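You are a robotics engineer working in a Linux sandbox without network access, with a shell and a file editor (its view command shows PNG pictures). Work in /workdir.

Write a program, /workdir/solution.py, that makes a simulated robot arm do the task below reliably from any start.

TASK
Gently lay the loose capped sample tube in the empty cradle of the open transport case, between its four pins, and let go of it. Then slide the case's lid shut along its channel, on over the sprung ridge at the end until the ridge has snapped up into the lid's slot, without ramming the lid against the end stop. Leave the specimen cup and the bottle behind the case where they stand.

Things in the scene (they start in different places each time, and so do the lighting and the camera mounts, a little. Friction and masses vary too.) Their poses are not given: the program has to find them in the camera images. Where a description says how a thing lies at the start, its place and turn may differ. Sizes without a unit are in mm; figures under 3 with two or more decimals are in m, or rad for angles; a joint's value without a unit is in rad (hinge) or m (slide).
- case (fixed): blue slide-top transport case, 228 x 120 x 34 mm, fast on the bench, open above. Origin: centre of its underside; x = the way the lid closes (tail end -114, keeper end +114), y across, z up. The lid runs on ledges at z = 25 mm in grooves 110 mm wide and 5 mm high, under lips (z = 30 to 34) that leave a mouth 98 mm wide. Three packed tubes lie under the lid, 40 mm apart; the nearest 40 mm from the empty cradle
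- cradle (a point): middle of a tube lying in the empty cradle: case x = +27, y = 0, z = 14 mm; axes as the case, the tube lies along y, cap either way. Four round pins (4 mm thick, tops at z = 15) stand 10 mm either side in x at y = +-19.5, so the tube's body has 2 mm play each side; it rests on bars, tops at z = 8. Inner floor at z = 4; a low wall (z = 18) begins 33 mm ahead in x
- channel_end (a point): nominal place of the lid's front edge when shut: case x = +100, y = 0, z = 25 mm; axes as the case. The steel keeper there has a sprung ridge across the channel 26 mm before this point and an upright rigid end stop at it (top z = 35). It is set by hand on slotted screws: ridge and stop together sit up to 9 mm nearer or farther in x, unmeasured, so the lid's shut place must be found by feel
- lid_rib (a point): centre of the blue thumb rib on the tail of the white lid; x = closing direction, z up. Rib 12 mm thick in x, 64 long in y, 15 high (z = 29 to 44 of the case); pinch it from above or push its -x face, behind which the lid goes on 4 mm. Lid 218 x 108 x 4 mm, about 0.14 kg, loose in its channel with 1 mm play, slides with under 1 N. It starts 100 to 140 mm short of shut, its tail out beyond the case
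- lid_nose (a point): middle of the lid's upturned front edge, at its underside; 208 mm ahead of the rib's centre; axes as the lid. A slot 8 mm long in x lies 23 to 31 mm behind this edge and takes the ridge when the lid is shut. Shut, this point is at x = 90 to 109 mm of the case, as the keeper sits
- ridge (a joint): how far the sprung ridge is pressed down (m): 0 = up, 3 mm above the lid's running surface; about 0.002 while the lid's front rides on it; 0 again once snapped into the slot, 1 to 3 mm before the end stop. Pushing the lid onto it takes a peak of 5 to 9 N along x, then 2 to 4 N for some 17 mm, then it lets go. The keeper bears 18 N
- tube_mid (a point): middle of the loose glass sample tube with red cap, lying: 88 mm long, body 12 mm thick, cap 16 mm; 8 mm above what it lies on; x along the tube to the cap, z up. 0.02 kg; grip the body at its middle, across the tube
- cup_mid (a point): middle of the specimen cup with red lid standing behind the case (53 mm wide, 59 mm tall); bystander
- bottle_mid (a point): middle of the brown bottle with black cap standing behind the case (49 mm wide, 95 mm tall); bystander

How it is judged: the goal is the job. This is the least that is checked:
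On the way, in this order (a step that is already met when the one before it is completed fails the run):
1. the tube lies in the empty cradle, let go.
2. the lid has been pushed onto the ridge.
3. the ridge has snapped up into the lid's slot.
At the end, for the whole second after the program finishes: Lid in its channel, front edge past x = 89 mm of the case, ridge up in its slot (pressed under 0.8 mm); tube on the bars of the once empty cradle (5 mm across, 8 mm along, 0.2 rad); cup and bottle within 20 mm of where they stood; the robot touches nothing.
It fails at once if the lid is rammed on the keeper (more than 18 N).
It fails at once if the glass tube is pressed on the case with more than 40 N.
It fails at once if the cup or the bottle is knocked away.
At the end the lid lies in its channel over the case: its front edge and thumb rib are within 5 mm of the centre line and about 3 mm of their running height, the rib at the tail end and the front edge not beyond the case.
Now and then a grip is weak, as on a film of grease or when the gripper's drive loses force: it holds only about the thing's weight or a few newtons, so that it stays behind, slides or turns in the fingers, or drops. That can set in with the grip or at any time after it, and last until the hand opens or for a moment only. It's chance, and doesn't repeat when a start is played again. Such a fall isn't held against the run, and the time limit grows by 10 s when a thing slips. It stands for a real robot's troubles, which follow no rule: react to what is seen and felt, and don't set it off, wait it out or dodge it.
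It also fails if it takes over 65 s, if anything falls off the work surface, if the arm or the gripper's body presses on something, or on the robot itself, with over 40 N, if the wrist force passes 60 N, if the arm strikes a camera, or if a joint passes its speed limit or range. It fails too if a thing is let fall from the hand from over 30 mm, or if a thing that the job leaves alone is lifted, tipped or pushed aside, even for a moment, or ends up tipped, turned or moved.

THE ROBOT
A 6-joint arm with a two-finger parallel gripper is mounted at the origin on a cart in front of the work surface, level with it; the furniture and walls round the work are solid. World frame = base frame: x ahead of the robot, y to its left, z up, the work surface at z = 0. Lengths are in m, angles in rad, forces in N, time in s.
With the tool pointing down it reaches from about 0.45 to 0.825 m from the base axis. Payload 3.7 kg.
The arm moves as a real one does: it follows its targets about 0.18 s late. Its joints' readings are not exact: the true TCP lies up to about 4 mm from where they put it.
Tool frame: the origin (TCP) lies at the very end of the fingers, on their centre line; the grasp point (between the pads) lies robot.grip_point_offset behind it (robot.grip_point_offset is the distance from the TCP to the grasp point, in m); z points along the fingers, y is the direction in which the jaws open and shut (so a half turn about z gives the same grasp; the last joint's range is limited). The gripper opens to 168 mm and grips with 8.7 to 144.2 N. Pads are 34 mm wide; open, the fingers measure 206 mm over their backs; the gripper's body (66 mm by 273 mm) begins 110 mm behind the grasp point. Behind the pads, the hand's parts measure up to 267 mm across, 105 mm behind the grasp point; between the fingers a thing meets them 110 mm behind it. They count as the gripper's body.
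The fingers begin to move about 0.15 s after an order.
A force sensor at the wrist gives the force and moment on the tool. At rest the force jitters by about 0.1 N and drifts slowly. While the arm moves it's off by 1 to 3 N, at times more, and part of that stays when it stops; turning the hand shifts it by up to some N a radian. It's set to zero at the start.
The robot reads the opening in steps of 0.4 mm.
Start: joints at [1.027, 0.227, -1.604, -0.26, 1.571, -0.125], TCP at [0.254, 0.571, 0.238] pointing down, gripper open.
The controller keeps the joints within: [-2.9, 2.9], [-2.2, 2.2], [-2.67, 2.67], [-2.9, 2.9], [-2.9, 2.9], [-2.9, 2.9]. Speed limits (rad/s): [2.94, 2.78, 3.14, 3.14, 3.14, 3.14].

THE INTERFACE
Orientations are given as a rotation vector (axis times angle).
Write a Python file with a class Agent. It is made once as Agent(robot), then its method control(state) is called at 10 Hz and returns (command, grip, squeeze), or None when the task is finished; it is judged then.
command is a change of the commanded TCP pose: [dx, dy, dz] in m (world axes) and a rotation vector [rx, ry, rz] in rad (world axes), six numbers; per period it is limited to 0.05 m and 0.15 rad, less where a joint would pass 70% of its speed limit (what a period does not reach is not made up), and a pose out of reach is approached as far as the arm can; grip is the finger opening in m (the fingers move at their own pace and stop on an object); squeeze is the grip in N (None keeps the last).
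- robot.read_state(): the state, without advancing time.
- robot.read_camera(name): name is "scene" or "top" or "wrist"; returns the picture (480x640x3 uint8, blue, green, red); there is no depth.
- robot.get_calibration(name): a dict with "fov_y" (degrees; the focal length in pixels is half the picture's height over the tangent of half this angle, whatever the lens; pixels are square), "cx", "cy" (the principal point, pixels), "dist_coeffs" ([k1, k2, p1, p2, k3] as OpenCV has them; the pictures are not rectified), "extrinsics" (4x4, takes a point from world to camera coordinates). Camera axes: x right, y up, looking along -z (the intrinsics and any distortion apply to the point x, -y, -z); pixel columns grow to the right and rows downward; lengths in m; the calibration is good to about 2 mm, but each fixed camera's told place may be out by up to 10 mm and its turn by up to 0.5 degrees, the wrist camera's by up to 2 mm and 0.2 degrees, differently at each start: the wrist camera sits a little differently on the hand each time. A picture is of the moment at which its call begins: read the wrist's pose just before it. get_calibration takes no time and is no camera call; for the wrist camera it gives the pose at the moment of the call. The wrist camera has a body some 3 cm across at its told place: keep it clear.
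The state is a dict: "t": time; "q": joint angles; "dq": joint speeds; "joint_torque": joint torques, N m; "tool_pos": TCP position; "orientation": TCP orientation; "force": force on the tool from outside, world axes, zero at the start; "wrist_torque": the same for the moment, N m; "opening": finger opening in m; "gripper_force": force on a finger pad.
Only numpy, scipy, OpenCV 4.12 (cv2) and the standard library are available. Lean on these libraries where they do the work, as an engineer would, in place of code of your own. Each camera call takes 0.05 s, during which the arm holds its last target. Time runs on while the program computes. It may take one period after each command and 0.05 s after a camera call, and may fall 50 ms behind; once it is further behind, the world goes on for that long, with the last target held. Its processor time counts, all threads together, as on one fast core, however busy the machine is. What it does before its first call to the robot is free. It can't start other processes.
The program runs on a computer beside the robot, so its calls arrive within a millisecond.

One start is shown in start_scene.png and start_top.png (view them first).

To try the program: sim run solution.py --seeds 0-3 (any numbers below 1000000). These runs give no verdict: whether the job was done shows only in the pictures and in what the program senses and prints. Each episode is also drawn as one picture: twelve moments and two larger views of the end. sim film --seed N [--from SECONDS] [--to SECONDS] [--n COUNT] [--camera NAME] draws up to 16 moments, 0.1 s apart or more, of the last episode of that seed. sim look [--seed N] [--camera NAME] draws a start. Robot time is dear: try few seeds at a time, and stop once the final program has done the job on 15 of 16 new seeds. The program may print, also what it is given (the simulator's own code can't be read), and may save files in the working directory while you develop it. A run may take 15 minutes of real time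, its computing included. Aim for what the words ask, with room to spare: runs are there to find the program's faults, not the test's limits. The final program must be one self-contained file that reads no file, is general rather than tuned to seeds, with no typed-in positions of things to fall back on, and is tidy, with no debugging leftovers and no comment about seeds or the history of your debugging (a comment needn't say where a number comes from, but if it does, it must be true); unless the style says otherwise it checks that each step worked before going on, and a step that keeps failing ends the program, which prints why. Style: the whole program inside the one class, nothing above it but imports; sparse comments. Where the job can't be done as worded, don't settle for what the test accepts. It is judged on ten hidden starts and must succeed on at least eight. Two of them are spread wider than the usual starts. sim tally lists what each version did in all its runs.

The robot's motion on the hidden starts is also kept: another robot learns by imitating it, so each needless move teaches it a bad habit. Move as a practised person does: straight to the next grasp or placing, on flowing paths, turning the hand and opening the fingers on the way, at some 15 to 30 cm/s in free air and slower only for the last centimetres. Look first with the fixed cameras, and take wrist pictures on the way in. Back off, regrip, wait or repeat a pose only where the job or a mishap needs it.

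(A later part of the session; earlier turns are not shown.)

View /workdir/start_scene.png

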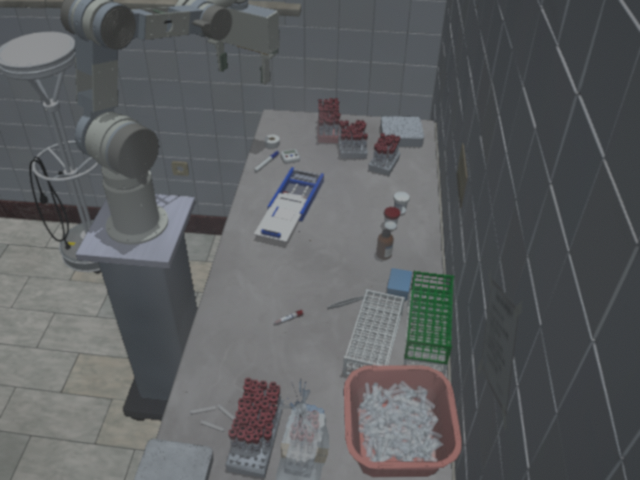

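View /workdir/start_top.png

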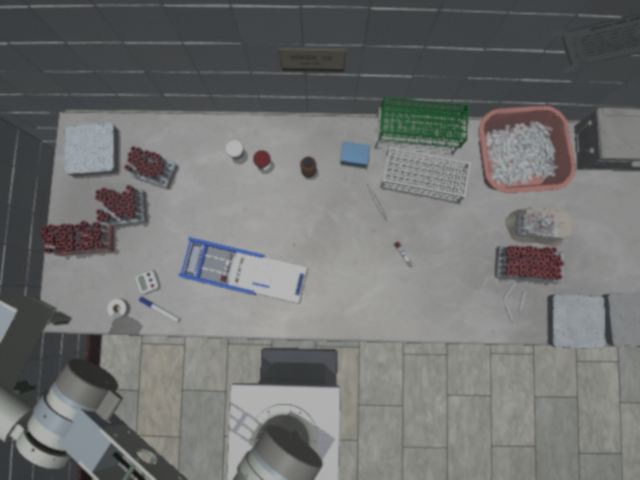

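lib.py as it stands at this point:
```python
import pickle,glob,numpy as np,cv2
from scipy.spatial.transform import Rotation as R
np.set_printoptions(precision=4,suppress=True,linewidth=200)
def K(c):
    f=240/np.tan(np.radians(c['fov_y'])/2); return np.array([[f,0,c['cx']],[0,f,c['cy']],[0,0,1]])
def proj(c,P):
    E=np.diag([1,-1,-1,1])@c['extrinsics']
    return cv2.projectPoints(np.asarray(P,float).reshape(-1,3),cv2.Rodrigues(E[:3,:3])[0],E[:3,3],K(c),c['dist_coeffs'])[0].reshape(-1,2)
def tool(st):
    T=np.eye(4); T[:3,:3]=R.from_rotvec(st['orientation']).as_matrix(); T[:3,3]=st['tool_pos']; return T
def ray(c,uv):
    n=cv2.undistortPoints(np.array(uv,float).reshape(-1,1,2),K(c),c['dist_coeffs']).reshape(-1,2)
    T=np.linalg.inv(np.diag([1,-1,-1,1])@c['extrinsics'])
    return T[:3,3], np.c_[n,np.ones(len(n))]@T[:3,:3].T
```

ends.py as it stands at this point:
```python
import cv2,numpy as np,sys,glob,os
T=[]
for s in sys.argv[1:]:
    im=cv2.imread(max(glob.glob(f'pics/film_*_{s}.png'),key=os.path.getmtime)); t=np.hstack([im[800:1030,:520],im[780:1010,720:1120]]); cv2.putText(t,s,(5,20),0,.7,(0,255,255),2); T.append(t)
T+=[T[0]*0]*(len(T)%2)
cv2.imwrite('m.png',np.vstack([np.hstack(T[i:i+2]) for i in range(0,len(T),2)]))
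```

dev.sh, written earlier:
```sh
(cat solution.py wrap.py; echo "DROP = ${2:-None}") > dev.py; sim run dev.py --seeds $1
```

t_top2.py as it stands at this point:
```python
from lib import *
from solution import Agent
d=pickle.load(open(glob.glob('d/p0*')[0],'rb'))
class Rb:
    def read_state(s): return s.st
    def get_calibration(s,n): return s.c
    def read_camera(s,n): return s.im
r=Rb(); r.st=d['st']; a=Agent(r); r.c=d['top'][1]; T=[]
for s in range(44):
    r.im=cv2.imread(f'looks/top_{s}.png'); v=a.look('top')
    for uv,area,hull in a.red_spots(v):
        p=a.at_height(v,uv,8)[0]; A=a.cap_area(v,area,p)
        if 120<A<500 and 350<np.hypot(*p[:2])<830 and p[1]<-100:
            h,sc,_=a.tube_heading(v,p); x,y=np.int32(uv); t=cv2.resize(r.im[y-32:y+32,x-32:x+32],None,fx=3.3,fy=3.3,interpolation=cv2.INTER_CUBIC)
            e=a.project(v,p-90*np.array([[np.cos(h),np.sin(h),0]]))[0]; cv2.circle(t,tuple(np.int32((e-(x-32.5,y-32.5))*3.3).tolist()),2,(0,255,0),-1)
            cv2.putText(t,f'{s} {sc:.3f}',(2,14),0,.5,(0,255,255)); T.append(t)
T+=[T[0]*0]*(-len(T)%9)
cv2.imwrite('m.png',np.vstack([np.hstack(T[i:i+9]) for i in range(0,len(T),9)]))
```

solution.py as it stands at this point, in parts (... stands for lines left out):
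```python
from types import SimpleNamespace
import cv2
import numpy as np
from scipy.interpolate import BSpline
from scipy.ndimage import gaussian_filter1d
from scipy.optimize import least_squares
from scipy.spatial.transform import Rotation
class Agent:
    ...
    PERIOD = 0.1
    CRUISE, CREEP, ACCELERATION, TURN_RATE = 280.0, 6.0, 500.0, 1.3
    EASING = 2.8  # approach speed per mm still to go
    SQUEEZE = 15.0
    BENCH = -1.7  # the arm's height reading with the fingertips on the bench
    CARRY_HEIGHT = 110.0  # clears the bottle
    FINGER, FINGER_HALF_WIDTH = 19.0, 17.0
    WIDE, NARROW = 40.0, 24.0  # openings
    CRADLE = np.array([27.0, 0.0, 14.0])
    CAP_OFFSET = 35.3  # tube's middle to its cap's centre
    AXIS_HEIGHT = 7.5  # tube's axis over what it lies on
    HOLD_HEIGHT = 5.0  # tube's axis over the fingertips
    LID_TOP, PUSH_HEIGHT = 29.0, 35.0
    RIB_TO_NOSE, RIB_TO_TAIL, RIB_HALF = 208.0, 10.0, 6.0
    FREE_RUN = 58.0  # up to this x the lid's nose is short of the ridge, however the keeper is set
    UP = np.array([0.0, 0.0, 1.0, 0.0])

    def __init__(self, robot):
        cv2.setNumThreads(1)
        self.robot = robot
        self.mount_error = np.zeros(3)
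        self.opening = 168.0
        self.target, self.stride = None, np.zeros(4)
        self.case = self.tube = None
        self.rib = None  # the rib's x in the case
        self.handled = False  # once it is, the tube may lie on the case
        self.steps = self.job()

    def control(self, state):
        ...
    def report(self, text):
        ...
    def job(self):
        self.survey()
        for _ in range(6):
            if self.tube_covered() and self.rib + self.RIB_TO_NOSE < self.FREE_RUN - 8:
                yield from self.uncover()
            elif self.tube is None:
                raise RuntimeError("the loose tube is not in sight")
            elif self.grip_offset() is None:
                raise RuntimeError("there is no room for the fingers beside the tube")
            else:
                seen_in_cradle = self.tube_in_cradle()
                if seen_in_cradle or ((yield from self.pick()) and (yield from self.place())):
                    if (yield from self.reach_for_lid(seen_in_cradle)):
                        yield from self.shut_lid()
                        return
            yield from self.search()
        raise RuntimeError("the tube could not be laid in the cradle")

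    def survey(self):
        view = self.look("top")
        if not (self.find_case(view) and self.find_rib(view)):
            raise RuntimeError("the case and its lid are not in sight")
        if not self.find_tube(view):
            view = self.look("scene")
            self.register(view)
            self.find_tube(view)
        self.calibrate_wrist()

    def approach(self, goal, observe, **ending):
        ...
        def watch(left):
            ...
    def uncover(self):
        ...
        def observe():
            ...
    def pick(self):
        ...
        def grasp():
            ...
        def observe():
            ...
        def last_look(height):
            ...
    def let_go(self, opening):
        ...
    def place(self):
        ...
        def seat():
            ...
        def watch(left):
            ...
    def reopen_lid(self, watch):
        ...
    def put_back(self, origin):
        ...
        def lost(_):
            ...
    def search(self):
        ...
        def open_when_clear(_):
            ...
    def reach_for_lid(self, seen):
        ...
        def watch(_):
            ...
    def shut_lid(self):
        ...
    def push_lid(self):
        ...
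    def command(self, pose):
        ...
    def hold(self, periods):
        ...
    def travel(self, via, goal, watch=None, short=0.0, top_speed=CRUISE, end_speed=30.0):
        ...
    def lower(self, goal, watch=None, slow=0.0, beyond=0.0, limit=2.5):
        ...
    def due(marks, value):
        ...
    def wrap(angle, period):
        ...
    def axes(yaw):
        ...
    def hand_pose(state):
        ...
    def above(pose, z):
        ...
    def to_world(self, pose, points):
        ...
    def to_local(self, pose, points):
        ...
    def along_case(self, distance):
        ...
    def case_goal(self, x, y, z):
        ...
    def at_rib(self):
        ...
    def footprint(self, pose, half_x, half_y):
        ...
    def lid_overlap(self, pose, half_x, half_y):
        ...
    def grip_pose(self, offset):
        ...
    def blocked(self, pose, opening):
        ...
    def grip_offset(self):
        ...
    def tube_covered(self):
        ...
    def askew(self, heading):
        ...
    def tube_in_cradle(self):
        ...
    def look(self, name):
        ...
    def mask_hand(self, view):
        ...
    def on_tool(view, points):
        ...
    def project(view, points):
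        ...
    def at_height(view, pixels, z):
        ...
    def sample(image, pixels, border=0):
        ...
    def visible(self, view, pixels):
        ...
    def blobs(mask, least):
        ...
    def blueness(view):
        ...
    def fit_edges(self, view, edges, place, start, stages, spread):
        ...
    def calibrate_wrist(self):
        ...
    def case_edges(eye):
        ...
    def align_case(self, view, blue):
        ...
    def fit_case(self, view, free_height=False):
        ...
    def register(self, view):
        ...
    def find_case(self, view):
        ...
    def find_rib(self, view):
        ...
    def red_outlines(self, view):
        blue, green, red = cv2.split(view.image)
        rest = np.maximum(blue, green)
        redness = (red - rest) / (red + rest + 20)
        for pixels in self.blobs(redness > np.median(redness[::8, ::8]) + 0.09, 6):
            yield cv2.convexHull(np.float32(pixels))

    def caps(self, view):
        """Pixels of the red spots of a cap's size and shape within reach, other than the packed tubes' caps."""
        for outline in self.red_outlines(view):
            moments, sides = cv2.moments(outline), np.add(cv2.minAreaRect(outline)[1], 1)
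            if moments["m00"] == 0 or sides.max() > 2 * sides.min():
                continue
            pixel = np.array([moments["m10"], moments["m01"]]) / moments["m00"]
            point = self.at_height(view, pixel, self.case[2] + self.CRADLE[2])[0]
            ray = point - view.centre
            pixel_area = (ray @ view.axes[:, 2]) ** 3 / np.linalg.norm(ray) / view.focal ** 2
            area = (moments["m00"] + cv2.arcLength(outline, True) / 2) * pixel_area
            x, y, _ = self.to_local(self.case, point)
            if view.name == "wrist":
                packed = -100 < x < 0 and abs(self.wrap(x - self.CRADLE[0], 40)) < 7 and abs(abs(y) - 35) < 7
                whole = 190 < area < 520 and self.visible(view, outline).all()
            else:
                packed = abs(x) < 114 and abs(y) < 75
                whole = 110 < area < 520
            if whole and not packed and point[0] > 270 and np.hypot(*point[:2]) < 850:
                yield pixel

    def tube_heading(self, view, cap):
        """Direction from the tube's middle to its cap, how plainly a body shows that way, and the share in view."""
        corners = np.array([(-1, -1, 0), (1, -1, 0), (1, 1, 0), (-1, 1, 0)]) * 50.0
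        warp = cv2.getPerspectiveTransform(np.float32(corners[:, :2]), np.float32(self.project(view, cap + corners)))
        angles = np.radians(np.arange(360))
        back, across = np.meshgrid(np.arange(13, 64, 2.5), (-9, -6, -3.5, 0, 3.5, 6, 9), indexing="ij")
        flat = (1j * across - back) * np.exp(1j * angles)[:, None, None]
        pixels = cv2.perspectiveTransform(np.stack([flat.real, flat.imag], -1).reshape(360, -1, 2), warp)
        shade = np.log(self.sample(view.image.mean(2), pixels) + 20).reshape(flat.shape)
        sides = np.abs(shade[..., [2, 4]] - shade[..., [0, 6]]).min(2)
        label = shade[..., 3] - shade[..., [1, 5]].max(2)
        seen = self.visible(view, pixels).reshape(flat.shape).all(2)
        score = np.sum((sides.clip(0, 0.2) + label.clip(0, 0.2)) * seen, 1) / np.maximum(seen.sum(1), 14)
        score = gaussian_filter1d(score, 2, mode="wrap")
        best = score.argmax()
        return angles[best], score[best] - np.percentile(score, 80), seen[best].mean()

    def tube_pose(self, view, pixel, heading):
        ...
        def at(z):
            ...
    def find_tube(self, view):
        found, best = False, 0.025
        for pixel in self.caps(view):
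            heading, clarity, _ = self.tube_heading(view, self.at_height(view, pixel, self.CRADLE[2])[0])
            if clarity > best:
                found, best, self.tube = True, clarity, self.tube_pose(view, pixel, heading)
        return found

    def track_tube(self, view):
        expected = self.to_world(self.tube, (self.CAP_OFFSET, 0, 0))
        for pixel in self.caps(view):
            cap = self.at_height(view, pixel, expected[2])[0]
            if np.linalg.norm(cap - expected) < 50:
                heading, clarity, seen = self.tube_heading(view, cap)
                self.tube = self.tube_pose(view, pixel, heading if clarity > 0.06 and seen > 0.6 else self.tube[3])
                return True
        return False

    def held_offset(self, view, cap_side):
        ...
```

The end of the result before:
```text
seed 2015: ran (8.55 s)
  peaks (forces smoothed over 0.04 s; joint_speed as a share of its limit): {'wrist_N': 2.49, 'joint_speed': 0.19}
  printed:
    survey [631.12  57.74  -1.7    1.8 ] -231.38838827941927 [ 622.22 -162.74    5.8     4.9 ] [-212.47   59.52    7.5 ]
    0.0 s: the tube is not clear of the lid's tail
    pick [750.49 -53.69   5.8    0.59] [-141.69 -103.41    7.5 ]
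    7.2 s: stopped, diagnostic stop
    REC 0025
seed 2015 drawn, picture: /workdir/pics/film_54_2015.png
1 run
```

```bash
cd /workdir && cat > an8.py <<'EOF'
from lib import *
from solution import Agent
class Rb:
    def read_state(s): return s.st
    def get_calibration(s,n): return s.c
    def read_camera(s,n): return s.im
log,pics,me=pickle.load(open(glob.glob('d/r_0025*')[0],'rb'))
r=Rb(); a=Agent(r); a.mount_error=me; a.case=log[-1][2]; a.rib=-150
for n,r.im,r.c,r.st in pics:
    v=a.look(n)
    for p in a.caps(v):
        P=a.at_height(v,p,14)[0]; x,y=np.int32(p)
        print(n,round(r.st['t'],1),p,P,a.tube_heading(v,P),r.im[y,x])
im=pics[-1][1].copy()
for o in a.red_outlines(v): cv2.polylines(im,[np.int32(o)],True,(0,255,0))
b,g,rd=cv2.split(v.image); rest=np.maximum(b,g); red=(rd-rest)/(rd+rest+20); print(np.median(red))
cv2.imwrite('m.png',np.hstack([im,cv2.cvtColor(np.uint8((red*400).clip(0,255)),cv2.COLOR_GRAY2BGR)]))
EOF
python3 an8.py
```

View /workdir/m.png

```text
top 0.0 [355.5691 226.4634] [ 627.6571 -196.8327   14.    ] (np.float64(4.904375198104066), np.float64(0.11589384590640611), np.float64(1.0)) [24 21 84]
top 7.0 [302.8462 171.4103] [792.0034 -36.3893  14.    ] (np.float64(0.5934119456780721), np.float64(0.10759395286790348), np.float64(1.0)) [23 37 56]
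top 7.0 [355.5725 226.2174] [ 628.3935 -196.8338   14.    ] (np.float64(0.3141592653589793), np.float64(0.08696778831736574), np.float64(1.0)) [28 24 86]
top 7.2 [302.8462 171.4103] [792.0034 -36.3893  14.    ] (np.float64(0.5934119456780721), np.float64(0.109307131025776), np.float64(1.0)) [22 36 55]
top 7.2 [355.8205 226.265 ] [ 628.2665 -197.5688   14.    ] (np.float64(0.29670597283903605), np.float64(0.0877060523350776), np.float64(1.0)) [27 23 85]
-0.0029850747
```

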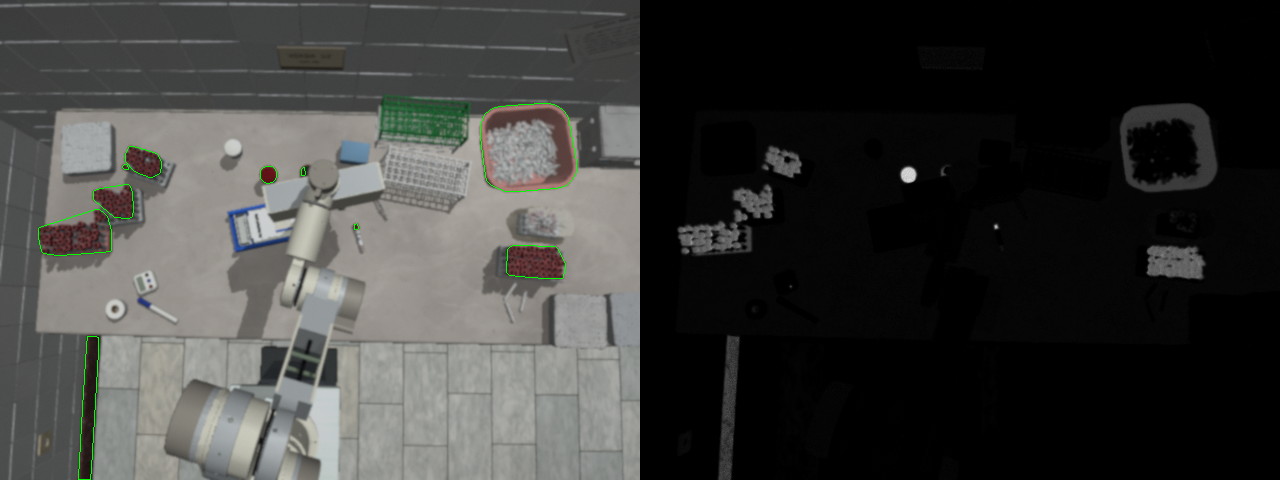

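```bash
cd /workdir && python3 - <<'EOF'
s=open('solution.py').read()
def rep(a,b):
    global s
    assert s.count(a)==1,a
    s=s.replace(a,b)
rep('''    LID_TOP, PUSH_HEIGHT = 29.0, 35.0
''','''    LID_TOP, PUSH_HEIGHT, CUP_TOP = 29.0, 35.0, 59.0
''')
rep('''        self.handled = False  # once''','''        self.scenery = []  # outlines of the large red and brown things, at the height of the cup's top
        self.handled = False  # once''')
rep('''in sight")
        if not self.find_tube(view):
            view = self.look("scene")''','''in sight")
        spots = (np.float32(self.at_height(view, outline, self.CUP_TOP)[:, :2]) for outline in self.red_outlines(view))
        self.scenery = [spot for spot in spots if cv2.contourArea(spot) > 600]
        if not self.find_tube(view):
            view = self.look("scene")''')
rep('''            point = self.at_height(view, pixel, self.case[2] + self.CRADLE[2])[0]
''','''            blue, green, red = cv2.getRectSubPix(view.image[..., 0], (3, 3), pixel)
            point = self.at_height(view, pixel, self.case[2] + self.CRADLE[2])[0]
''') if 0 else None
rep('''            point = self.at_height(view, pixel, self.case[2] + self.CRADLE[2])[0]
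''','''            blue, green, red = self.sample(view.image, [[pixel]])[0, 0]
            if green - blue > 0.4 * (red - green):  # brown
                continue
            point = self.at_height(view, pixel, self.case[2] + self.CRADLE[2])[0]
''')
rep('''    def tube_heading(self, view, cap):''','''    def behind_case(self, view, points):
        """Which points on the bench are hidden by the case or by the lid's tail."""
        eye, points = self.to_local(self.case, view.centre), self.to_local(self.case, points)
        x, y, _ = np.moveaxis(eye + (points - eye) * (self.LID_TOP - eye[2]) / (points[..., 2:] - eye[2]), -1, 0)
        return (self.rib - self.RIB_TO_TAIL - 2 < x) & (x < 116) & (np.abs(y) < np.where(x < -116, 56, 62))

    def tube_heading(self, view, cap):''')
rep('''        seen = self.visible(view, pixels).reshape(flat.shape).all(2)
''','''        seen = self.visible(view, pixels).reshape(flat.shape).all(2)
        if not self.handled:
            # The case's rails and the shadow along the lid's edge would pass for a body.
            rim = flat[..., [0, -1]]
            seen &= ~self.behind_case(view, cap + np.stack([rim.real, rim.imag, np.zeros(rim.shape)], -1)).any(2)
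''')
rep('''        for pixel in self.caps(view):
            heading, clarity, _ = self.tube_heading''','''        for pixel in self.caps(view):
            x, y, _ = self.at_height(view, pixel, self.CUP_TOP)[0]
            if any(cv2.pointPolygonTest(spot, (x, y), True) > -15 for spot in self.scenery):
                continue
            heading, clarity, _ = self.tube_heading''')
open('solution.py','w').write(s)
EOF
awk 'length>120' solution.py
cat > an9.py <<'EOF'
from lib import *
import solution, old3, sys, time
class Rb:
    def read_state(s): return s.st
    def get_calibration(s,n): return s.c
    def read_camera(s,n): return s.im
d=pickle.load(open(glob.glob('d/p0*')[0],'rb'))
r=Rb(); r.st=d['st']; r.c=d['top'][1]; T=[]; H=[]; Bn=[]
seeds=sorted(int(f[10:-4]) for f in glob.glob('looks/top_*.png'))
for s in seeds:
    r.im=cv2.imread(f'looks/top_{s}.png'); res=[]
    for M in (old3,solution):
        a=M.Agent(r); a.calibrate_wrist=lambda:None; look=a.look
        a.look=lambda n,look=look: look('top')
        a.survey(); res.append(a)
    o,a=res; v=a.look('top')
    if a.tube is not None:
        uv=a.project(v,a.to_world(a.tube,(35.3,0,0))); b,g,rd=a.sample(v.image,[[uv]])[0,0]; H.append((g-b)/(rd-g))
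    near=[sp for sp in a.scenery if abs(sp[:,1].mean())<300 and 600<sp[:,0].mean()<1000]; Bn.append(len(near))
    diff=(o.tube is None)!=(a.tube is None) or (a.tube is not None and abs(o.tube-a.tube).max()>1.5)
    if diff or a.tube is None or a.tube_covered() or a.grip_offset()!=0:
        print(s,o.tube,a.tube,'covered',o.tube_covered(),a.tube_covered(),'offset',a.tube is not None and a.grip_offset())
        c=a.to_world(a.case,(a.rib-10,0,10)) if a.tube is None else a.tube[:3]
        x,y=np.int32(a.project(v,c)); t=cv2.resize(r.im[y-32:y+32,x-32:x+32],None,fx=4,fy=4,interpolation=cv2.INTER_CUBIC)
        for ag,col,rad in ((o,(0,255,255),5),(a,(0,255,0),2)):
            if ag.tube is not None:
                for e in a.project(v,a.to_world(ag.tube,[(52,0,0),(-52,0,0)])): cv2.circle(t,tuple(np.int32((e-(x-32.5,y-32.5))*4).tolist()),rad,col,1 if rad>3 else -1)
        cv2.putText(t,f'{s}',(2,14),0,.5,(0,255,255)); T.append(t)
print(len(seeds),'cap hue',np.percentile(H,[0,50,99,100]),'bystanders',np.bincount(Bn))
T+=[T[0]*0]*(-len(T)%7)
cv2.imwrite('m.png',np.vstack([np.hstack(T[i:i+7]) for i in range(0,len(T),7)]))
EOF
cp pics/look_181.png looks/top_2015.png
time (for s in 2008 $(seq 164 300); do p=$(sim look --seed $s --camera top | awk '{print $2}'); mv $p looks/top_$s.png; done); python3 an9.py
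```

View /workdir/m.png

```text
2 [ 526.9018 -244.6937    5.8       5.6025] [ 526.9018 -244.6937    5.8       5.6025] covered False False offset 22
32 [ 477.7465 -173.0271    5.8       4.3633] [ 477.7465 -173.0271    5.8       4.3633] covered False False offset 30
65 [ 516.0619 -234.9669    5.8       4.4506] [ 516.0619 -234.9669    5.8       4.4506] covered False False offset 14
110 [ 554.6539 -194.1117    5.8       3.3336] [ 554.6539 -194.1117    5.8       3.3336] covered True True offset None
122 None None covered True True offset False
219 None None covered True True offset False
2008 [ 528.6712 -169.6987    5.8       4.9916] [ 528.6712 -169.6987    5.8       4.9916] covered False False offset 22
2015 [ 632.8423 -147.0737    5.8       4.8869] [ 605.2145 -192.1581    5.8       0.2967] covered True False offset 0
303 cap hue [-0.0923 -0.0373  0.0662  0.1521] bystanders [  0   8 295]

real	3m51.452s
user	0m3.343s
sys	0m0.937s
```

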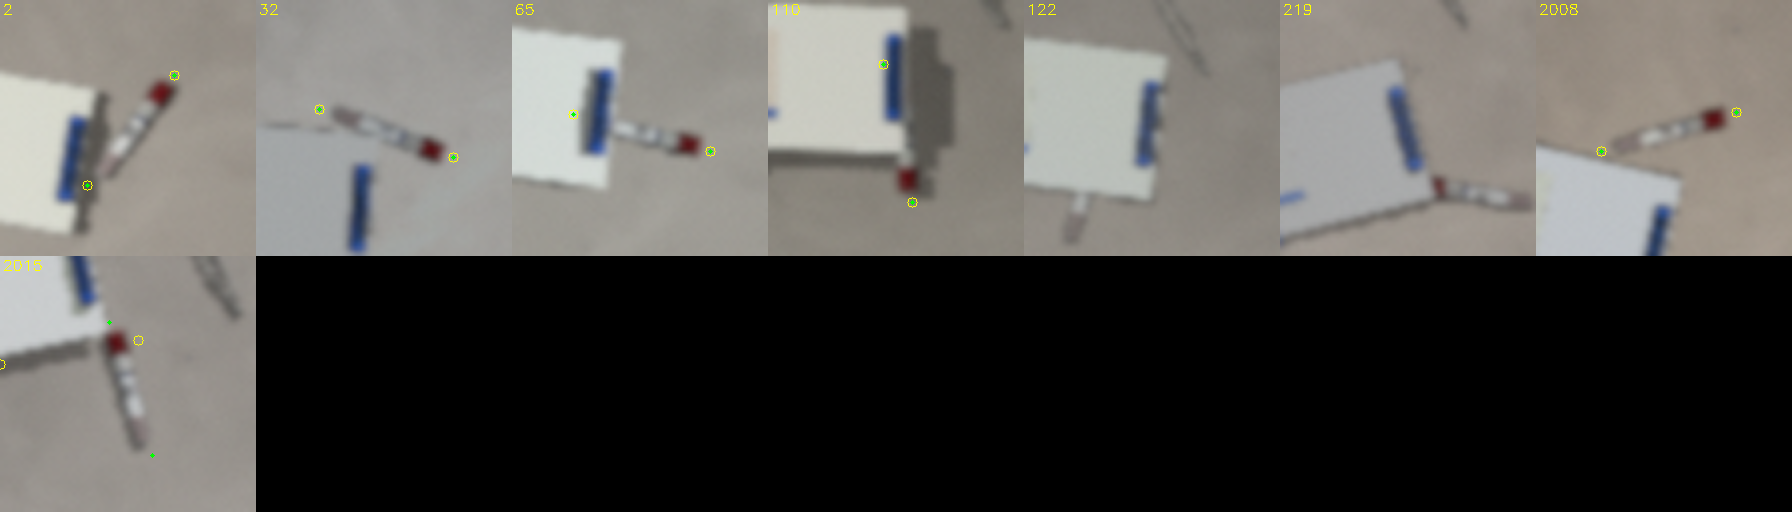

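```bash
cd /workdir && cat > an10.py <<'EOF'
from lib import *
import old3
class Rb:
    def read_state(s): return s.st
    def get_calibration(s,n): return s.c
    def read_camera(s,n): return s.im
def blobs(a,v):
    b,g,rd=cv2.split(v.image); rest=np.maximum(b,g); red=(rd-rest)/(rd+rest+20)
    for px in a.blobs(red>np.median(red[::8,::8])+.09,6):
        b,g,rd=v.image[px[:,1],px[:,0]].mean(0); yield px,(g-b)/(rd-g)
r=Rb(); W={}
for f in sorted(glob.glob('d/r_*')):
    try: log,pics,me=pickle.load(open(f,'rb'))
    except Exception as e: continue
    a=old3.Agent(r); a.mount_error=me; a.case=log[-1][2]
    if a.case.shape!=(4,): continue
    for n,r.im,r.c,r.st in pics:
        v=a.look(n); caps=list(a.caps(v))
        for px,h in blobs(a,v):
            if any(np.hypot(*(px.mean(0)-c))<4 for c in caps):
                W.setdefault(n,[]).append(h)
                if h>.25: print(f,n,round(r.st['t'],1),px.mean(0),h)
for n in W: print(n,len(W[n]),np.percentile(W[n],[0,50,95,100]))
d=pickle.load(open(glob.glob('d/p0*')[0],'rb')); r.st=d['st']; r.c=d['top'][1]; C=[];B=[]
for f in glob.glob('looks/top_*'):
    r.im=cv2.imread(f); a=old3.Agent(r); v=a.look('top'); a.find_case(v); caps=list(a.caps(v))
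    for px,h in blobs(a,v):
        p=a.at_height(v,px.mean(0),55)[0]
        if any(np.hypot(*(px.mean(0)-c))<2 for c in caps): C.append(h)
        elif 700<p[0]<950 and -200<p[1]<250 and h>.2: B.append(h)
print('caps',len(C),np.percentile(C,[0,50,95,99,100]),np.sort(C)[-8:]); print('bottle',len(B),np.percentile(B,[0,1,5,50,100]))
EOF
python3 an10.py
```

```text
d/r_0025_1799225670.pkl top 7.0 [302.4483 171.6552] 0.66875005
d/r_0025_1799225670.pkl top 7.2 [302.4483 171.6552] 0.6652541
d/r_6437_1799224453.pkl wrist 3.8 [11.281  51.5221] 0.7021865
d/r_7562_1799223719.pkl wrist 3.6 [628.4957  59.5256] 0.7432421
top 39 [-0.0282  0.0125  0.1342  0.6688]
wrist 236 [-0.2096 -0.0658 -0.0231  0.7432]
caps 302 [-0.0921  0.0187  0.1003  0.1434  0.1763] [0.1146 0.1173 0.1186 0.135  0.1435 0.1443 0.153  0.1763]
bottle 303 [0.5386 0.5722 0.5906 0.7217 0.8493]
```

```bash
cd /workdir && python3 - <<'EOF'
s=open('solution.py').read()
def rep(a,b):
    global s
    assert s.count(a)==1,a
    s=s.replace(a,b)
rep('''            blue, green, red = self.sample(view.image, [[pixel]])[0, 0]
            if green - blue > 0.4 * (red - green):  # brown
                continue
''','')
rep('''            yield cv2.convexHull(np.float32(pixels))
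''','''            blue, green, red = view.image[pixels[:, 1], pixels[:, 0]].mean(0)
            if green - blue < 0.35 * (red - green):  # not the bottle's brown
                yield cv2.convexHull(np.float32(pixels))
''')
rep('''# outlines of the large red and brown things, at the height of the cup's top''','''# outlines of the large red things, which look like a cap when partly hidden''')
open('solution.py','w').write(s)
EOF
awk 'length>120' solution.py; python3 an9.py
cat > an11.py <<'EOF'
from lib import *
import old3, solution, time
class Rb:
    def read_state(s): return s.st
    def get_calibration(s,n): return s.c
    def read_camera(s,n): return s.im
r=Rb(); N=0
for f in sorted(glob.glob('d/r_*')):
    try: log,pics,me=pickle.load(open(f,'rb'))
    except Exception as e: continue
    if log[-1][2].shape!=(4,): continue
    r.im,r.c,r.st=pics[0][1:]; A=[]
    for M in (old3,solution):
        a=M.Agent(r); a.calibrate_wrist=lambda:None; a.look=lambda n,look=a.look: look('top'); a.survey(); del a.look; a.mount_error=me; A.append(a)
    for n,r.im,r.c,r.st in pics[1:]:
        t=r.st['t']; L=[l for l in log if l[0]['t']<=t+1e-6] or log[:1]; out=[]
        handled=any(l[3]==0 for l in L) and not any(k in f for k in ('0700','7562_1799225406'))
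        for a in A:
            a.case=L[-1][2]; a.handled=handled; v=a.look(n)
            if n=='wrist': a.find_rib(v)
            else: a.register(v)
            res=[]
            for p in a.caps(v):
                P=a.at_height(v,p,7)[0]; res.append([*P[:2],*a.tube_heading(v,P)])
            a.tube=None; a.find_tube(v); out.append((np.array(res),a.tube))
        N+=1
        (o,ot),(w,wt)=out
        if o.shape!=w.shape or (o.size and abs(o-w).max()>.02) or (ot is None)!=(wt is None) or (ot is not None and abs(ot-wt).max()>1):
            print(f[4:19],n,round(t,1),'old',o.round(2).tolist(),'new',w.round(2).tolist(),None if wt is None else wt.round(1))
print(N)
EOF
python3 an11.py
```

```text
2 [ 526.9018 -244.6937    5.8       5.6025] [ 526.9018 -244.6937    5.8       5.6025] covered False False offset 22
32 [ 477.7465 -173.0271    5.8       4.3633] [ 477.7465 -173.0271    5.8       4.3633] covered False False offset 30
65 [ 516.0619 -234.9669    5.8       4.4506] [ 516.0619 -234.9669    5.8       4.4506] covered False False offset 14
110 [ 554.6539 -194.1117    5.8       3.3336] [ 554.6539 -194.1117    5.8       3.3336] covered True True offset None
122 None None covered True True offset False
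219 None None covered True True offset False
2008 [ 528.6712 -169.6987    5.8       4.9916] [ 528.6712 -169.6987    5.8       4.9916] covered False False offset 22
2015 [ 632.8423 -147.0737    5.8       4.8869] [ 605.2145 -192.1581    5.8       0.2967] covered True False offset 0
303 cap hue [-0.0923 -0.0373  0.0662  0.1521] bystanders [  0 303]
0025_1799225670 top 7.0 old [[779.41, -33.99, 0.59, 0.11, 1.0], [614.95, -195.26, 0.31, 0.09, 1.0]] new [[614.95, -195.26, 0.31, 0.09, 1.0]] [ 581.6 -206.3    5.8    0.3]
0025_1799225670 top 7.2 old [[779.42, -34.01, 0.59, 0.11, 1.0], [614.84, -196.03, 0.3, 0.09, 1.0]] new [[614.84, -196.03, 0.3, 0.09, 1.0]] [ 581.3 -206.4    5.8    0.3]
0700_1799225399 wrist 18.8 old [[556.23, 56.13, 3.21, 0.16, 1.0]] new [[556.23, 56.13, 5.95, 0.02, 0.24]] None
0700_1799225399 wrist 19.1 old [[555.78, 58.88, 3.26, 0.17, 1.0]] new [[555.78, 58.88, 0.63, 0.01, 0.24]] None
6172_1799224791 wrist 2.6 old [[415.72, 60.0, 2.91, 0.15, 1.0]] new [[415.72, 60.0, 5.5, 0.02, 0.24]] None
6437_1799224453 wrist 3.8 old [[812.2, -30.28, 2.5, 0.03, 0.62], [521.59, -281.58, 5.62, 0.27, 1.0]] new [[521.59, -281.58, 5.62, 0.28, 1.0]] [ 493.5 -260.1    5.8    5.6]
7562_1799223719 wrist 3.6 old [[777.99, -83.16, 4.35, 0.04, 0.57], [450.64, -234.83, 4.35, 0.14, 1.0]] new [[450.64, -234.83, 4.31, 0.09, 0.43]] [ 463.7 -202.8    5.8    4.3]
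7562_1799223719 wrist 4.0 old [[451.31, -232.78, 4.35, 0.16, 1.0]] new [[451.31, -232.78, 4.33, 0.11, 0.52]] [ 464.4 -200.5    5.8    4.3]
7562_1799224548 wrist 2.6 old [[386.83, 27.14, 3.05, 0.13, 1.0]] new [[386.83, 27.14, 6.16, 0.0, 0.67]] None
7562_1799224548 wrist 3.9 old [[451.39, -232.39, 4.35, 0.18, 1.0]] new [[451.39, -232.39, 4.33, 0.12, 0.43]] [ 464.5 -200.3    5.8    4.3]
7562_1799224548 wrist 4.6 old [[451.79, -231.87, 4.33, 0.17, 1.0]] new [[451.79, -231.87, 4.31, 0.11, 0.52]] [ 464.9 -199.7    5.8    4.3]
7562_1799224793 wrist 2.6 old [[386.83, 27.14, 3.05, 0.13, 1.0]] new [[386.83, 27.14, 6.02, 0.01, 0.57]] None
7562_1799224793 wrist 3.1 old [[385.62, 31.81, 3.04, 0.12, 1.0]] new [[385.62, 31.81, 5.52, 0.02, 0.43]] None
7562_1799224793 wrist 4.0 old [[451.55, -232.23, 4.35, 0.18, 1.0]] new [[451.55, -232.23, 4.33, 0.12, 0.48]] [ 464.6 -200.1    5.8    4.3]
7562_1799224793 wrist 4.7 old [[451.85, -231.96, 4.35, 0.17, 1.0]] new [[451.85, -231.96, 4.33, 0.11, 0.52]] [ 464.9 -199.8    5.8    4.3]
7562_1799225406 wrist 3.9 old [[451.39, -232.39, 4.35, 0.18, 1.0]] new [[451.39, -232.39, 4.31, 0.12, 0.48]] [ 465.1 -200.5    5.8    4.3]
7562_1799225406 wrist 4.6 old [[451.79, -231.87, 4.33, 0.17, 1.0]] new [[451.79, -231.87, 4.33, 0.11, 0.48]] [ 464.9 -199.7    5.8    4.3]
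7562_1799225406 wrist 17.5 old [[390.36, 72.78, 3.07, 0.16, 1.0]] new [[390.36, 72.78, 5.36, 0.01, 0.05]] None
7562_1799225406 wrist 17.9 old [[390.87, 76.0, 3.11, 0.09, 1.0]] new [[390.87, 76.0, 0.35, 0.02, 0.24]] None
8510_1799225400 wrist 3.8 old [[490.78, -293.48, 4.47, 0.15, 1.0]] new [[490.78, -293.48, 4.47, 0.2, 0.71]] [ 499.2 -259.9    5.8    4.5]
8510_1799225400 wrist 4.2 old [[490.7, -292.45, 4.45, 0.19, 1.0]] new [[490.7, -292.45, 4.45, 0.2, 0.76]] [ 499.2 -258.7    5.8    4.5]
8510_1799225400 wrist 4.6 old [[490.98, -292.59, 4.45, 0.18, 1.0]] new [[490.98, -292.59, 4.47, 0.19, 0.76]] [ 499.5 -258.9    5.8    4.5]
8964_1799225409 wrist 7.0 old [[590.59, -208.67, 5.93, 0.14, 1.0]] new [[590.59, -208.67, 5.93, 0.2, 1.0]] [ 557.  -196.7    5.8    5.9]
8964_1799225409 wrist 7.3 old [[590.58, -208.69, 5.93, 0.14, 1.0]] new [[590.58, -208.69, 5.93, 0.2, 1.0]] [ 556.9 -196.7    5.8    5.9]
8964_1799225409 wrist 7.3 old [[590.56, -208.7, 5.93, 0.14, 1.0]] new [[590.56, -208.7, 5.93, 0.2, 1.0]] [ 556.9 -196.7    5.8    5.9]
8964_1799225409 wrist 7.9 old [[589.97, -208.7, 5.95, 0.21, 1.0]] new [[589.97, -208.7, 5.95, 0.26, 1.0]] [ 556.2 -197.3    5.8    6. ]
8964_1799225409 wrist 8.4 old [[590.64, -208.45, 5.95, 0.17, 1.0]] new [[590.64, -208.45, 5.95, 0.22, 1.0]] [ 557.  -197.     5.8    6. ]
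435
```

```bash
cd /workdir && python3 - <<'EOF'
s=open('solution.py').read()
def rep(a,b):
    global s
    assert s.count(a)==1,a
    s=s.replace(a,b)
rep('''        if not self.handled:
            # The case's rails''','''        in_view = seen.mean(1)
        if not self.handled:
            # The case's rails''')
rep('''np.percentile(score, 80), seen[best].mean()''','''np.percentile(score, 80), in_view[best]''')
open('solution.py','w').write(s)
EOF
diff old3.py solution.py; sim run solution.py --seeds 2015,219
```

```text
30c30
<     LID_TOP, PUSH_HEIGHT = 29.0, 35.0
---
>     LID_TOP, PUSH_HEIGHT, CUP_TOP = 29.0, 35.0, 59.0
42a43
>         self.scenery = []  # outlines of the large red things, which look like a cap when partly hidden
86a88,89
>         spots = (np.float32(self.at_height(view, outline, self.CUP_TOP)[:, :2]) for outline in self.red_outlines(view))
>         self.scenery = [spot for spot in spots if cv2.contourArea(spot) > 600]
730c733,735
<             yield cv2.convexHull(np.float32(pixels))
---
>             blue, green, red = view.image[pixels[:, 1], pixels[:, 0]].mean(0)
>             if green - blue < 0.35 * (red - green):  # not the bottle's brown
>                 yield cv2.convexHull(np.float32(pixels))
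752a758,763
>     def behind_case(self, view, points):
>         """Which points on the bench are hidden by the case or by the lid's tail."""
>         eye, points = self.to_local(self.case, view.centre), self.to_local(self.case, points)
>         x, y, _ = np.moveaxis(eye + (points - eye) * (self.LID_TOP - eye[2]) / (points[..., 2:] - eye[2]), -1, 0)
>         return (self.rib - self.RIB_TO_TAIL - 2 < x) & (x < 116) & (np.abs(y) < np.where(x < -116, 56, 62))
> 
764a776,780
>         in_view = seen.mean(1)
>         if not self.handled:
>             # The case's rails and the shadow along the lid's edge would pass for a body.
>             rim = flat[..., [0, -1]]
>             seen &= ~self.behind_case(view, cap + np.stack([rim.real, rim.imag, np.zeros(rim.shape)], -1)).any(2)
768c784
<         return angles[best], score[best] - np.percentile(score, 80), seen[best].mean()
---
>         return angles[best], score[best] - np.percentile(score, 80), in_view[best]
786a803,805
>             x, y, _ = self.at_height(view, pixel, self.CUP_TOP)[0]
>             if any(cv2.pointPolygonTest(spot, (x, y), True) > -15 for spot in self.scenery):
>                 continue
seed 2015: ran (17.55 s)
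  peaks (forces smoothed over 0.04 s; joint_speed as a share of its limit): {'wrist_N': 8.24, 'joint_speed': 0.2}
  printed:
    12.1 s: the tube lies in the cradle
    15.6 s: the lid is shut at x = 93 mm, 23 mm after meeting the ridge
seed 219: ran (25.8 s)
  peaks (forces smoothed over 0.04 s; joint_speed as a share of its limit): {'wrist_N': 10.24, 'joint_speed': 0.5}
  printed:
    0.0 s: the tube is not clear of the lid's tail
    20.3 s: the tube lies in the cradle
    23.8 s: the lid is shut at x = 95 mm, 23 mm after meeting the ridge
seed 219 drawn, picture: /workdir/pics/film_56_219.png
seed 2015 drawn, picture: /workdir/pics/film_56_2015.png
2 run
```

```bash
cd /workdir && bash dev.sh 171 "lambda x,s: x[2]>22" && sim run solution.py --seeds 3000-3003
```

```text
seed 171: ran (30.85 s)
  peaks (forces smoothed over 0.04 s; joint_speed as a share of its limit): {'wrist_N': 13.92, 'joint_speed': 0.21}
  printed:
    7.2 s: the tube slipped out
    DROP 12.15 [-560.04 -115.95   29.03]
    13.1 s: the tube slipped out
    25.1 s: the tube lies in the cradle
    28.9 s: the lid is shut at x = 105 mm, 22 mm after meeting the ridge
    REC 7424
seed 171 drawn, picture: /workdir/pics/film_57_171.png
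1 run
seed 3000: ran (18.45 s)
  peaks (forces smoothed over 0.04 s; joint_speed as a share of its limit): {'wrist_N': 10.87, 'joint_speed': 0.28}
  printed:
    13.1 s: the tube lies in the cradle
    16.4 s: the lid is shut at x = 96 mm, 23 mm after meeting the ridge
seed 3001: ran (18.5 s)
  peaks (forces smoothed over 0.04 s; joint_speed as a share of its limit): {'wrist_N': 7.72, 'joint_speed': 0.33}
  printed:
    13.1 s: the tube lies in the cradle
    16.5 s: the lid is shut at x = 92 mm, 22 mm after meeting the ridge
seed 3002: ran (18.55 s)
  peaks (forces smoothed over 0.04 s; joint_speed as a share of its limit): {'wrist_N': 9.95, 'joint_speed': 0.57}
  printed:
    13.1 s: the tube lies in the cradle
    16.6 s: the lid is shut at x = 94 mm, 23 mm after meeting the ridge
seed 3003: ran (18.45 s)
  peaks (forces smoothed over 0.04 s; joint_speed as a share of its limit): {'wrist_N': 9.22, 'joint_speed': 0.25}
  printed:
    12.9 s: the tube lies in the cradle
    16.4 s: the lid is shut at x = 93 mm, 23 mm after meeting the ridge
seed 3000 drawn, picture: /workdir/pics/film_61_3000.png
seed 3001 drawn, picture: /workdir/pics/film_61_3001.png
seed 3002 drawn, picture: /workdir/pics/film_61_3002.png
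seed 3003 drawn, picture: /workdir/pics/film_61_3003.png
4 run
```

```bash
cd /workdir && python3 - <<'EOF'
from lib import *
log,pics,me=pickle.load(open(glob.glob('d/r_7424*')[0],'rb'))
for st,t,c,o in log:
    if 5.7<st['t']<7.4: print(round(st['t'],2),np.round(1000*np.array(st['tool_pos']),1),round(1000*st['opening'],1),round(st['gripper_force'],1),o)
EOF
sim run solution.py --seeds 3004-3009 | grep -v drawn
```

```text
5.75 [ 542.  -355.7    3.5] 40.0 0.0 40.0
5.85 [ 541.9 -355.6    2.7] 40.0 0.0 40.0
5.95 [ 541.9 -355.6    2. ] 40.0 0.0 40.0
6.05 [ 541.9 -355.6    1.3] 40.0 0.0 0
6.15 [ 541.8 -355.7    0.6] 40.0 0.0 0
6.25 [ 541.6 -355.9    0.2] 36.7 0.0 0
6.35 [ 541.5 -356.1    0.1] 23.2 0.0 0
6.45 [ 541.5 -356.2    0.2] 11.6 15.0 0
6.55 [ 541.5 -356.2    0.2] 11.6 15.0 0
6.65 [ 541.2 -356.     0.4] 11.6 3.6 0
6.75 [ 540.9 -355.8    2.6] 11.6 1.5 0
6.85 [ 540.8 -355.7    7.4] 11.6 1.4 0
6.95 [ 540.5 -355.4   15. ] 4.9 0.0 0
7.05 [ 541.  -355.9   27.2] 0.7 0.0 0
7.15 [ 542.6 -357.2   39.8] 0.4 0.0 0
7.25 [ 542.9 -357.5   45.2] 0.4 0.0 0
7.35 [ 541.9 -356.6   44.4] 0.4 0.0 80
seed 3004: ran (18.25 s)
  peaks (forces smoothed over 0.04 s; joint_speed as a share of its limit): {'wrist_N': 9.97, 'joint_speed': 0.27}
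  printed:
    12.7 s: the tube lies in the cradle
    16.2 s: the lid is shut at x = 96 mm, 23 mm after meeting the ridge
seed 3005: ran (20.55 s)
  peaks (forces smoothed over 0.04 s; joint_speed as a share of its limit): {'wrist_N': 11.41, 'joint_speed': 0.21}
  printed:
    14.8 s: the tube lies in the cradle
    18.6 s: the lid is shut at x = 106 mm, 23 mm after meeting the ridge
seed 3006: ran (19.75 s)
  peaks (forces smoothed over 0.04 s; joint_speed as a share of its limit): {'wrist_N': 7.43, 'joint_speed': 0.3}
  printed:
    14.2 s: the tube lies in the cradle
    17.8 s: the lid is shut at x = 93 mm, 23 mm after meeting the ridge
seed 3007: ran (19.05 s)
  peaks (forces smoothed over 0.04 s; joint_speed as a share of its limit): {'wrist_N': 9.1, 'joint_speed': 0.21}
  printed:
    13.6 s: the tube lies in the cradle
    17.1 s: the lid is shut at x = 97 mm, 22 mm after meeting the ridge
seed 3008: ran (19.15 s)
  peaks (forces smoothed over 0.04 s; joint_speed as a share of its limit): {'wrist_N': 10.8, 'joint_speed': 0.31}
  printed:
    14.1 s: the tube lies in the cradle
    17.1 s: the lid is shut at x = 92 mm, 22 mm after meeting the ridge
seed 3009: ran (20.05 s)
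  peaks (forces smoothed over 0.04 s; joint_speed as a share of its limit): {'wrist_N': 10.82, 'joint_speed': 0.47}
  printed:
    14.4 s: the tube lies in the cradle
    18.1 s: the lid is shut at x = 96 mm, 23 mm after meeting the ridge
6 run
```

```bash
cd /workdir && sim run solution.py --seeds 3010-3015 | grep -v drawn; python3 ends.py 3008 3009 3010 3011 3012 3013 3014 3015; mv m.png m2.png; python3 ends.py 3000 3001 3002 3003 3004 3005 3006 3007; sim tally | tail -6
```

View /workdir/m.png

View /workdir/m2.png

```text
seed 3010: ran (18.35 s)
  peaks (forces smoothed over 0.04 s; joint_speed as a share of its limit): {'wrist_N': 10.56, 'joint_speed': 0.44}
  printed:
    12.8 s: the tube lies in the cradle
    16.4 s: the lid is shut at x = 99 mm, 21 mm after meeting the ridge
seed 3011: ran (20.15 s)
  peaks (forces smoothed over 0.04 s; joint_speed as a share of its limit): {'wrist_N': 7.72, 'joint_speed': 0.4}
  printed:
    14.4 s: the tube lies in the cradle
    18.1 s: the lid is shut at x = 99 mm, 23 mm after meeting the ridge
seed 3012: ran (18.85 s)
  peaks (forces smoothed over 0.04 s; joint_speed as a share of its limit): {'wrist_N': 10.0, 'joint_speed': 0.56}
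  printed:
    13.1 s: the tube lies in the cradle
    16.9 s: the lid is shut at x = 104 mm, 23 mm after meeting the ridge
seed 3013: ran (19.15 s)
  peaks (forces smoothed over 0.04 s; joint_speed as a share of its limit): {'wrist_N': 9.53, 'joint_speed': 0.49}
  printed:
    13.3 s: the tube lies in the cradle
    17.1 s: the lid is shut at x = 103 mm, 22 mm after meeting the ridge
seed 3014: ran (19.65 s)
  peaks (forces smoothed over 0.04 s; joint_speed as a share of its limit): {'wrist_N': 10.34, 'joint_speed': 0.21}
  printed:
    14.3 s: the tube lies in the cradle
    17.6 s: the lid is shut at x = 94 mm, 22 mm after meeting the ridge
seed 3015: ran (24.1 s)
  peaks (forces smoothed over 0.04 s; joint_speed as a share of its limit): {'wrist_N': 10.33, 'joint_speed': 0.36}
  printed:
    6.8 s: drawing the tube clear by its free end
    18.2 s: the tube lies in the cradle
    22.1 s: the lid is shut at x = 101 mm, 23 mm after meeting the ridge
6 run
version 19, solution.py: 6 runs, on seeds 1000-1005; peak wrist force 12 N, highest fall 0 mm, largest shift of a thing to be left alone 0 mm
version 20, dev.py: 4 runs, on seeds 32,65,110,122; peak wrist force 11 N, highest fall 0 mm, largest shift of a thing to be left alone 0 mm
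version 21, solution.py: 16 runs, on seeds 2000-2015; peak wrist force 63 N, highest fall 0 mm, largest shift of a thing to be left alone 8 mm
version 22, dev.py: 1 runs, on seeds 2015; peak wrist force 2 N, highest fall 0 mm, largest shift of a thing to be left alone 0 mm
version 23, solution.py as it stands: 18 runs, on seeds 219,2015,3000-3015; peak wrist force 11 N, highest fall 0 mm, largest shift of a thing to be left alone 0 mm
version 24, dev.py: 1 runs, on seeds 171; peak wrist force 14 N, highest fall 41 mm, largest shift of a thing to be left alone 0 mm
```

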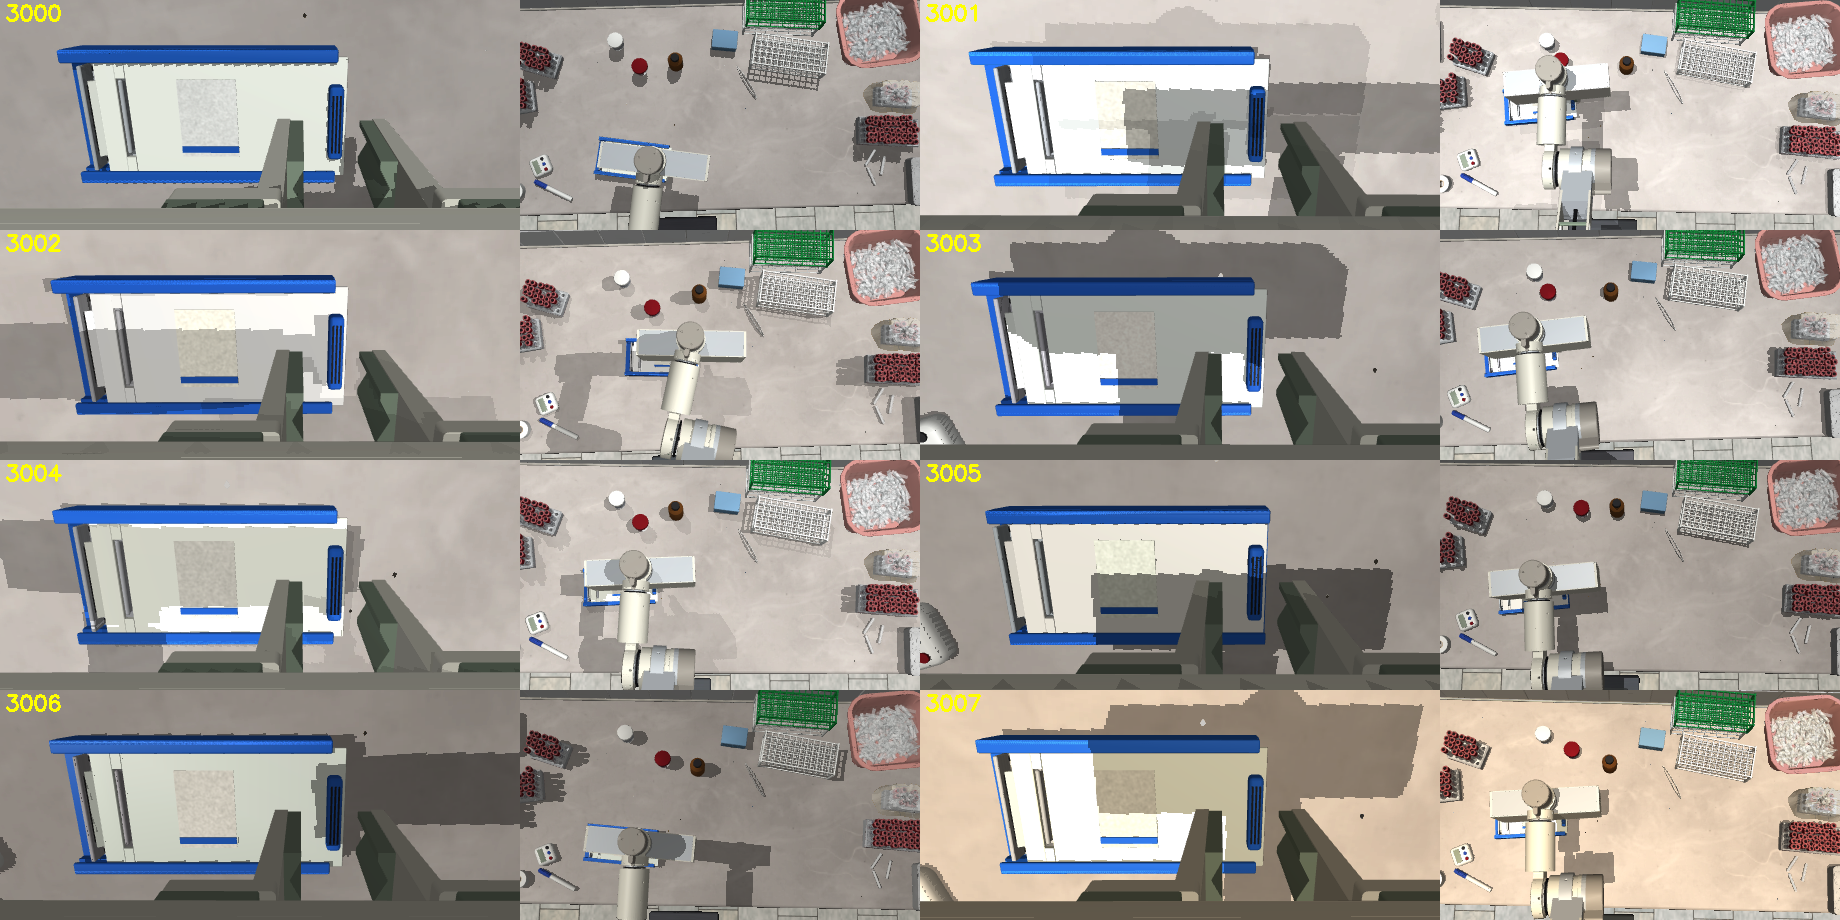

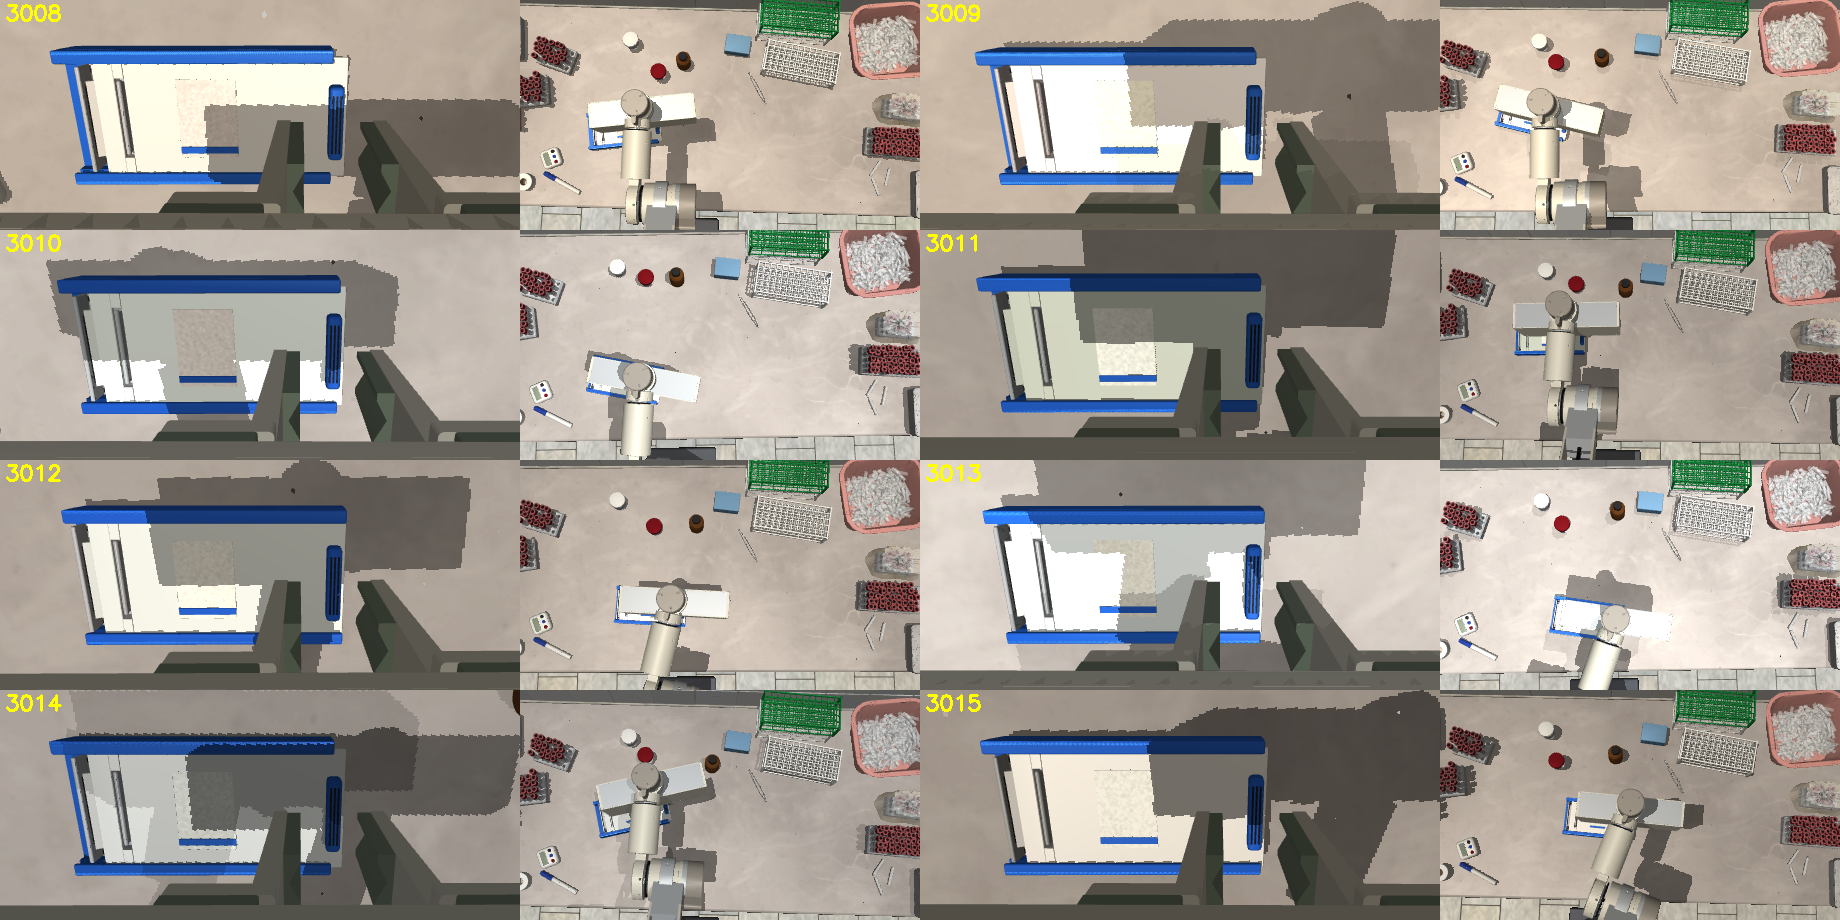

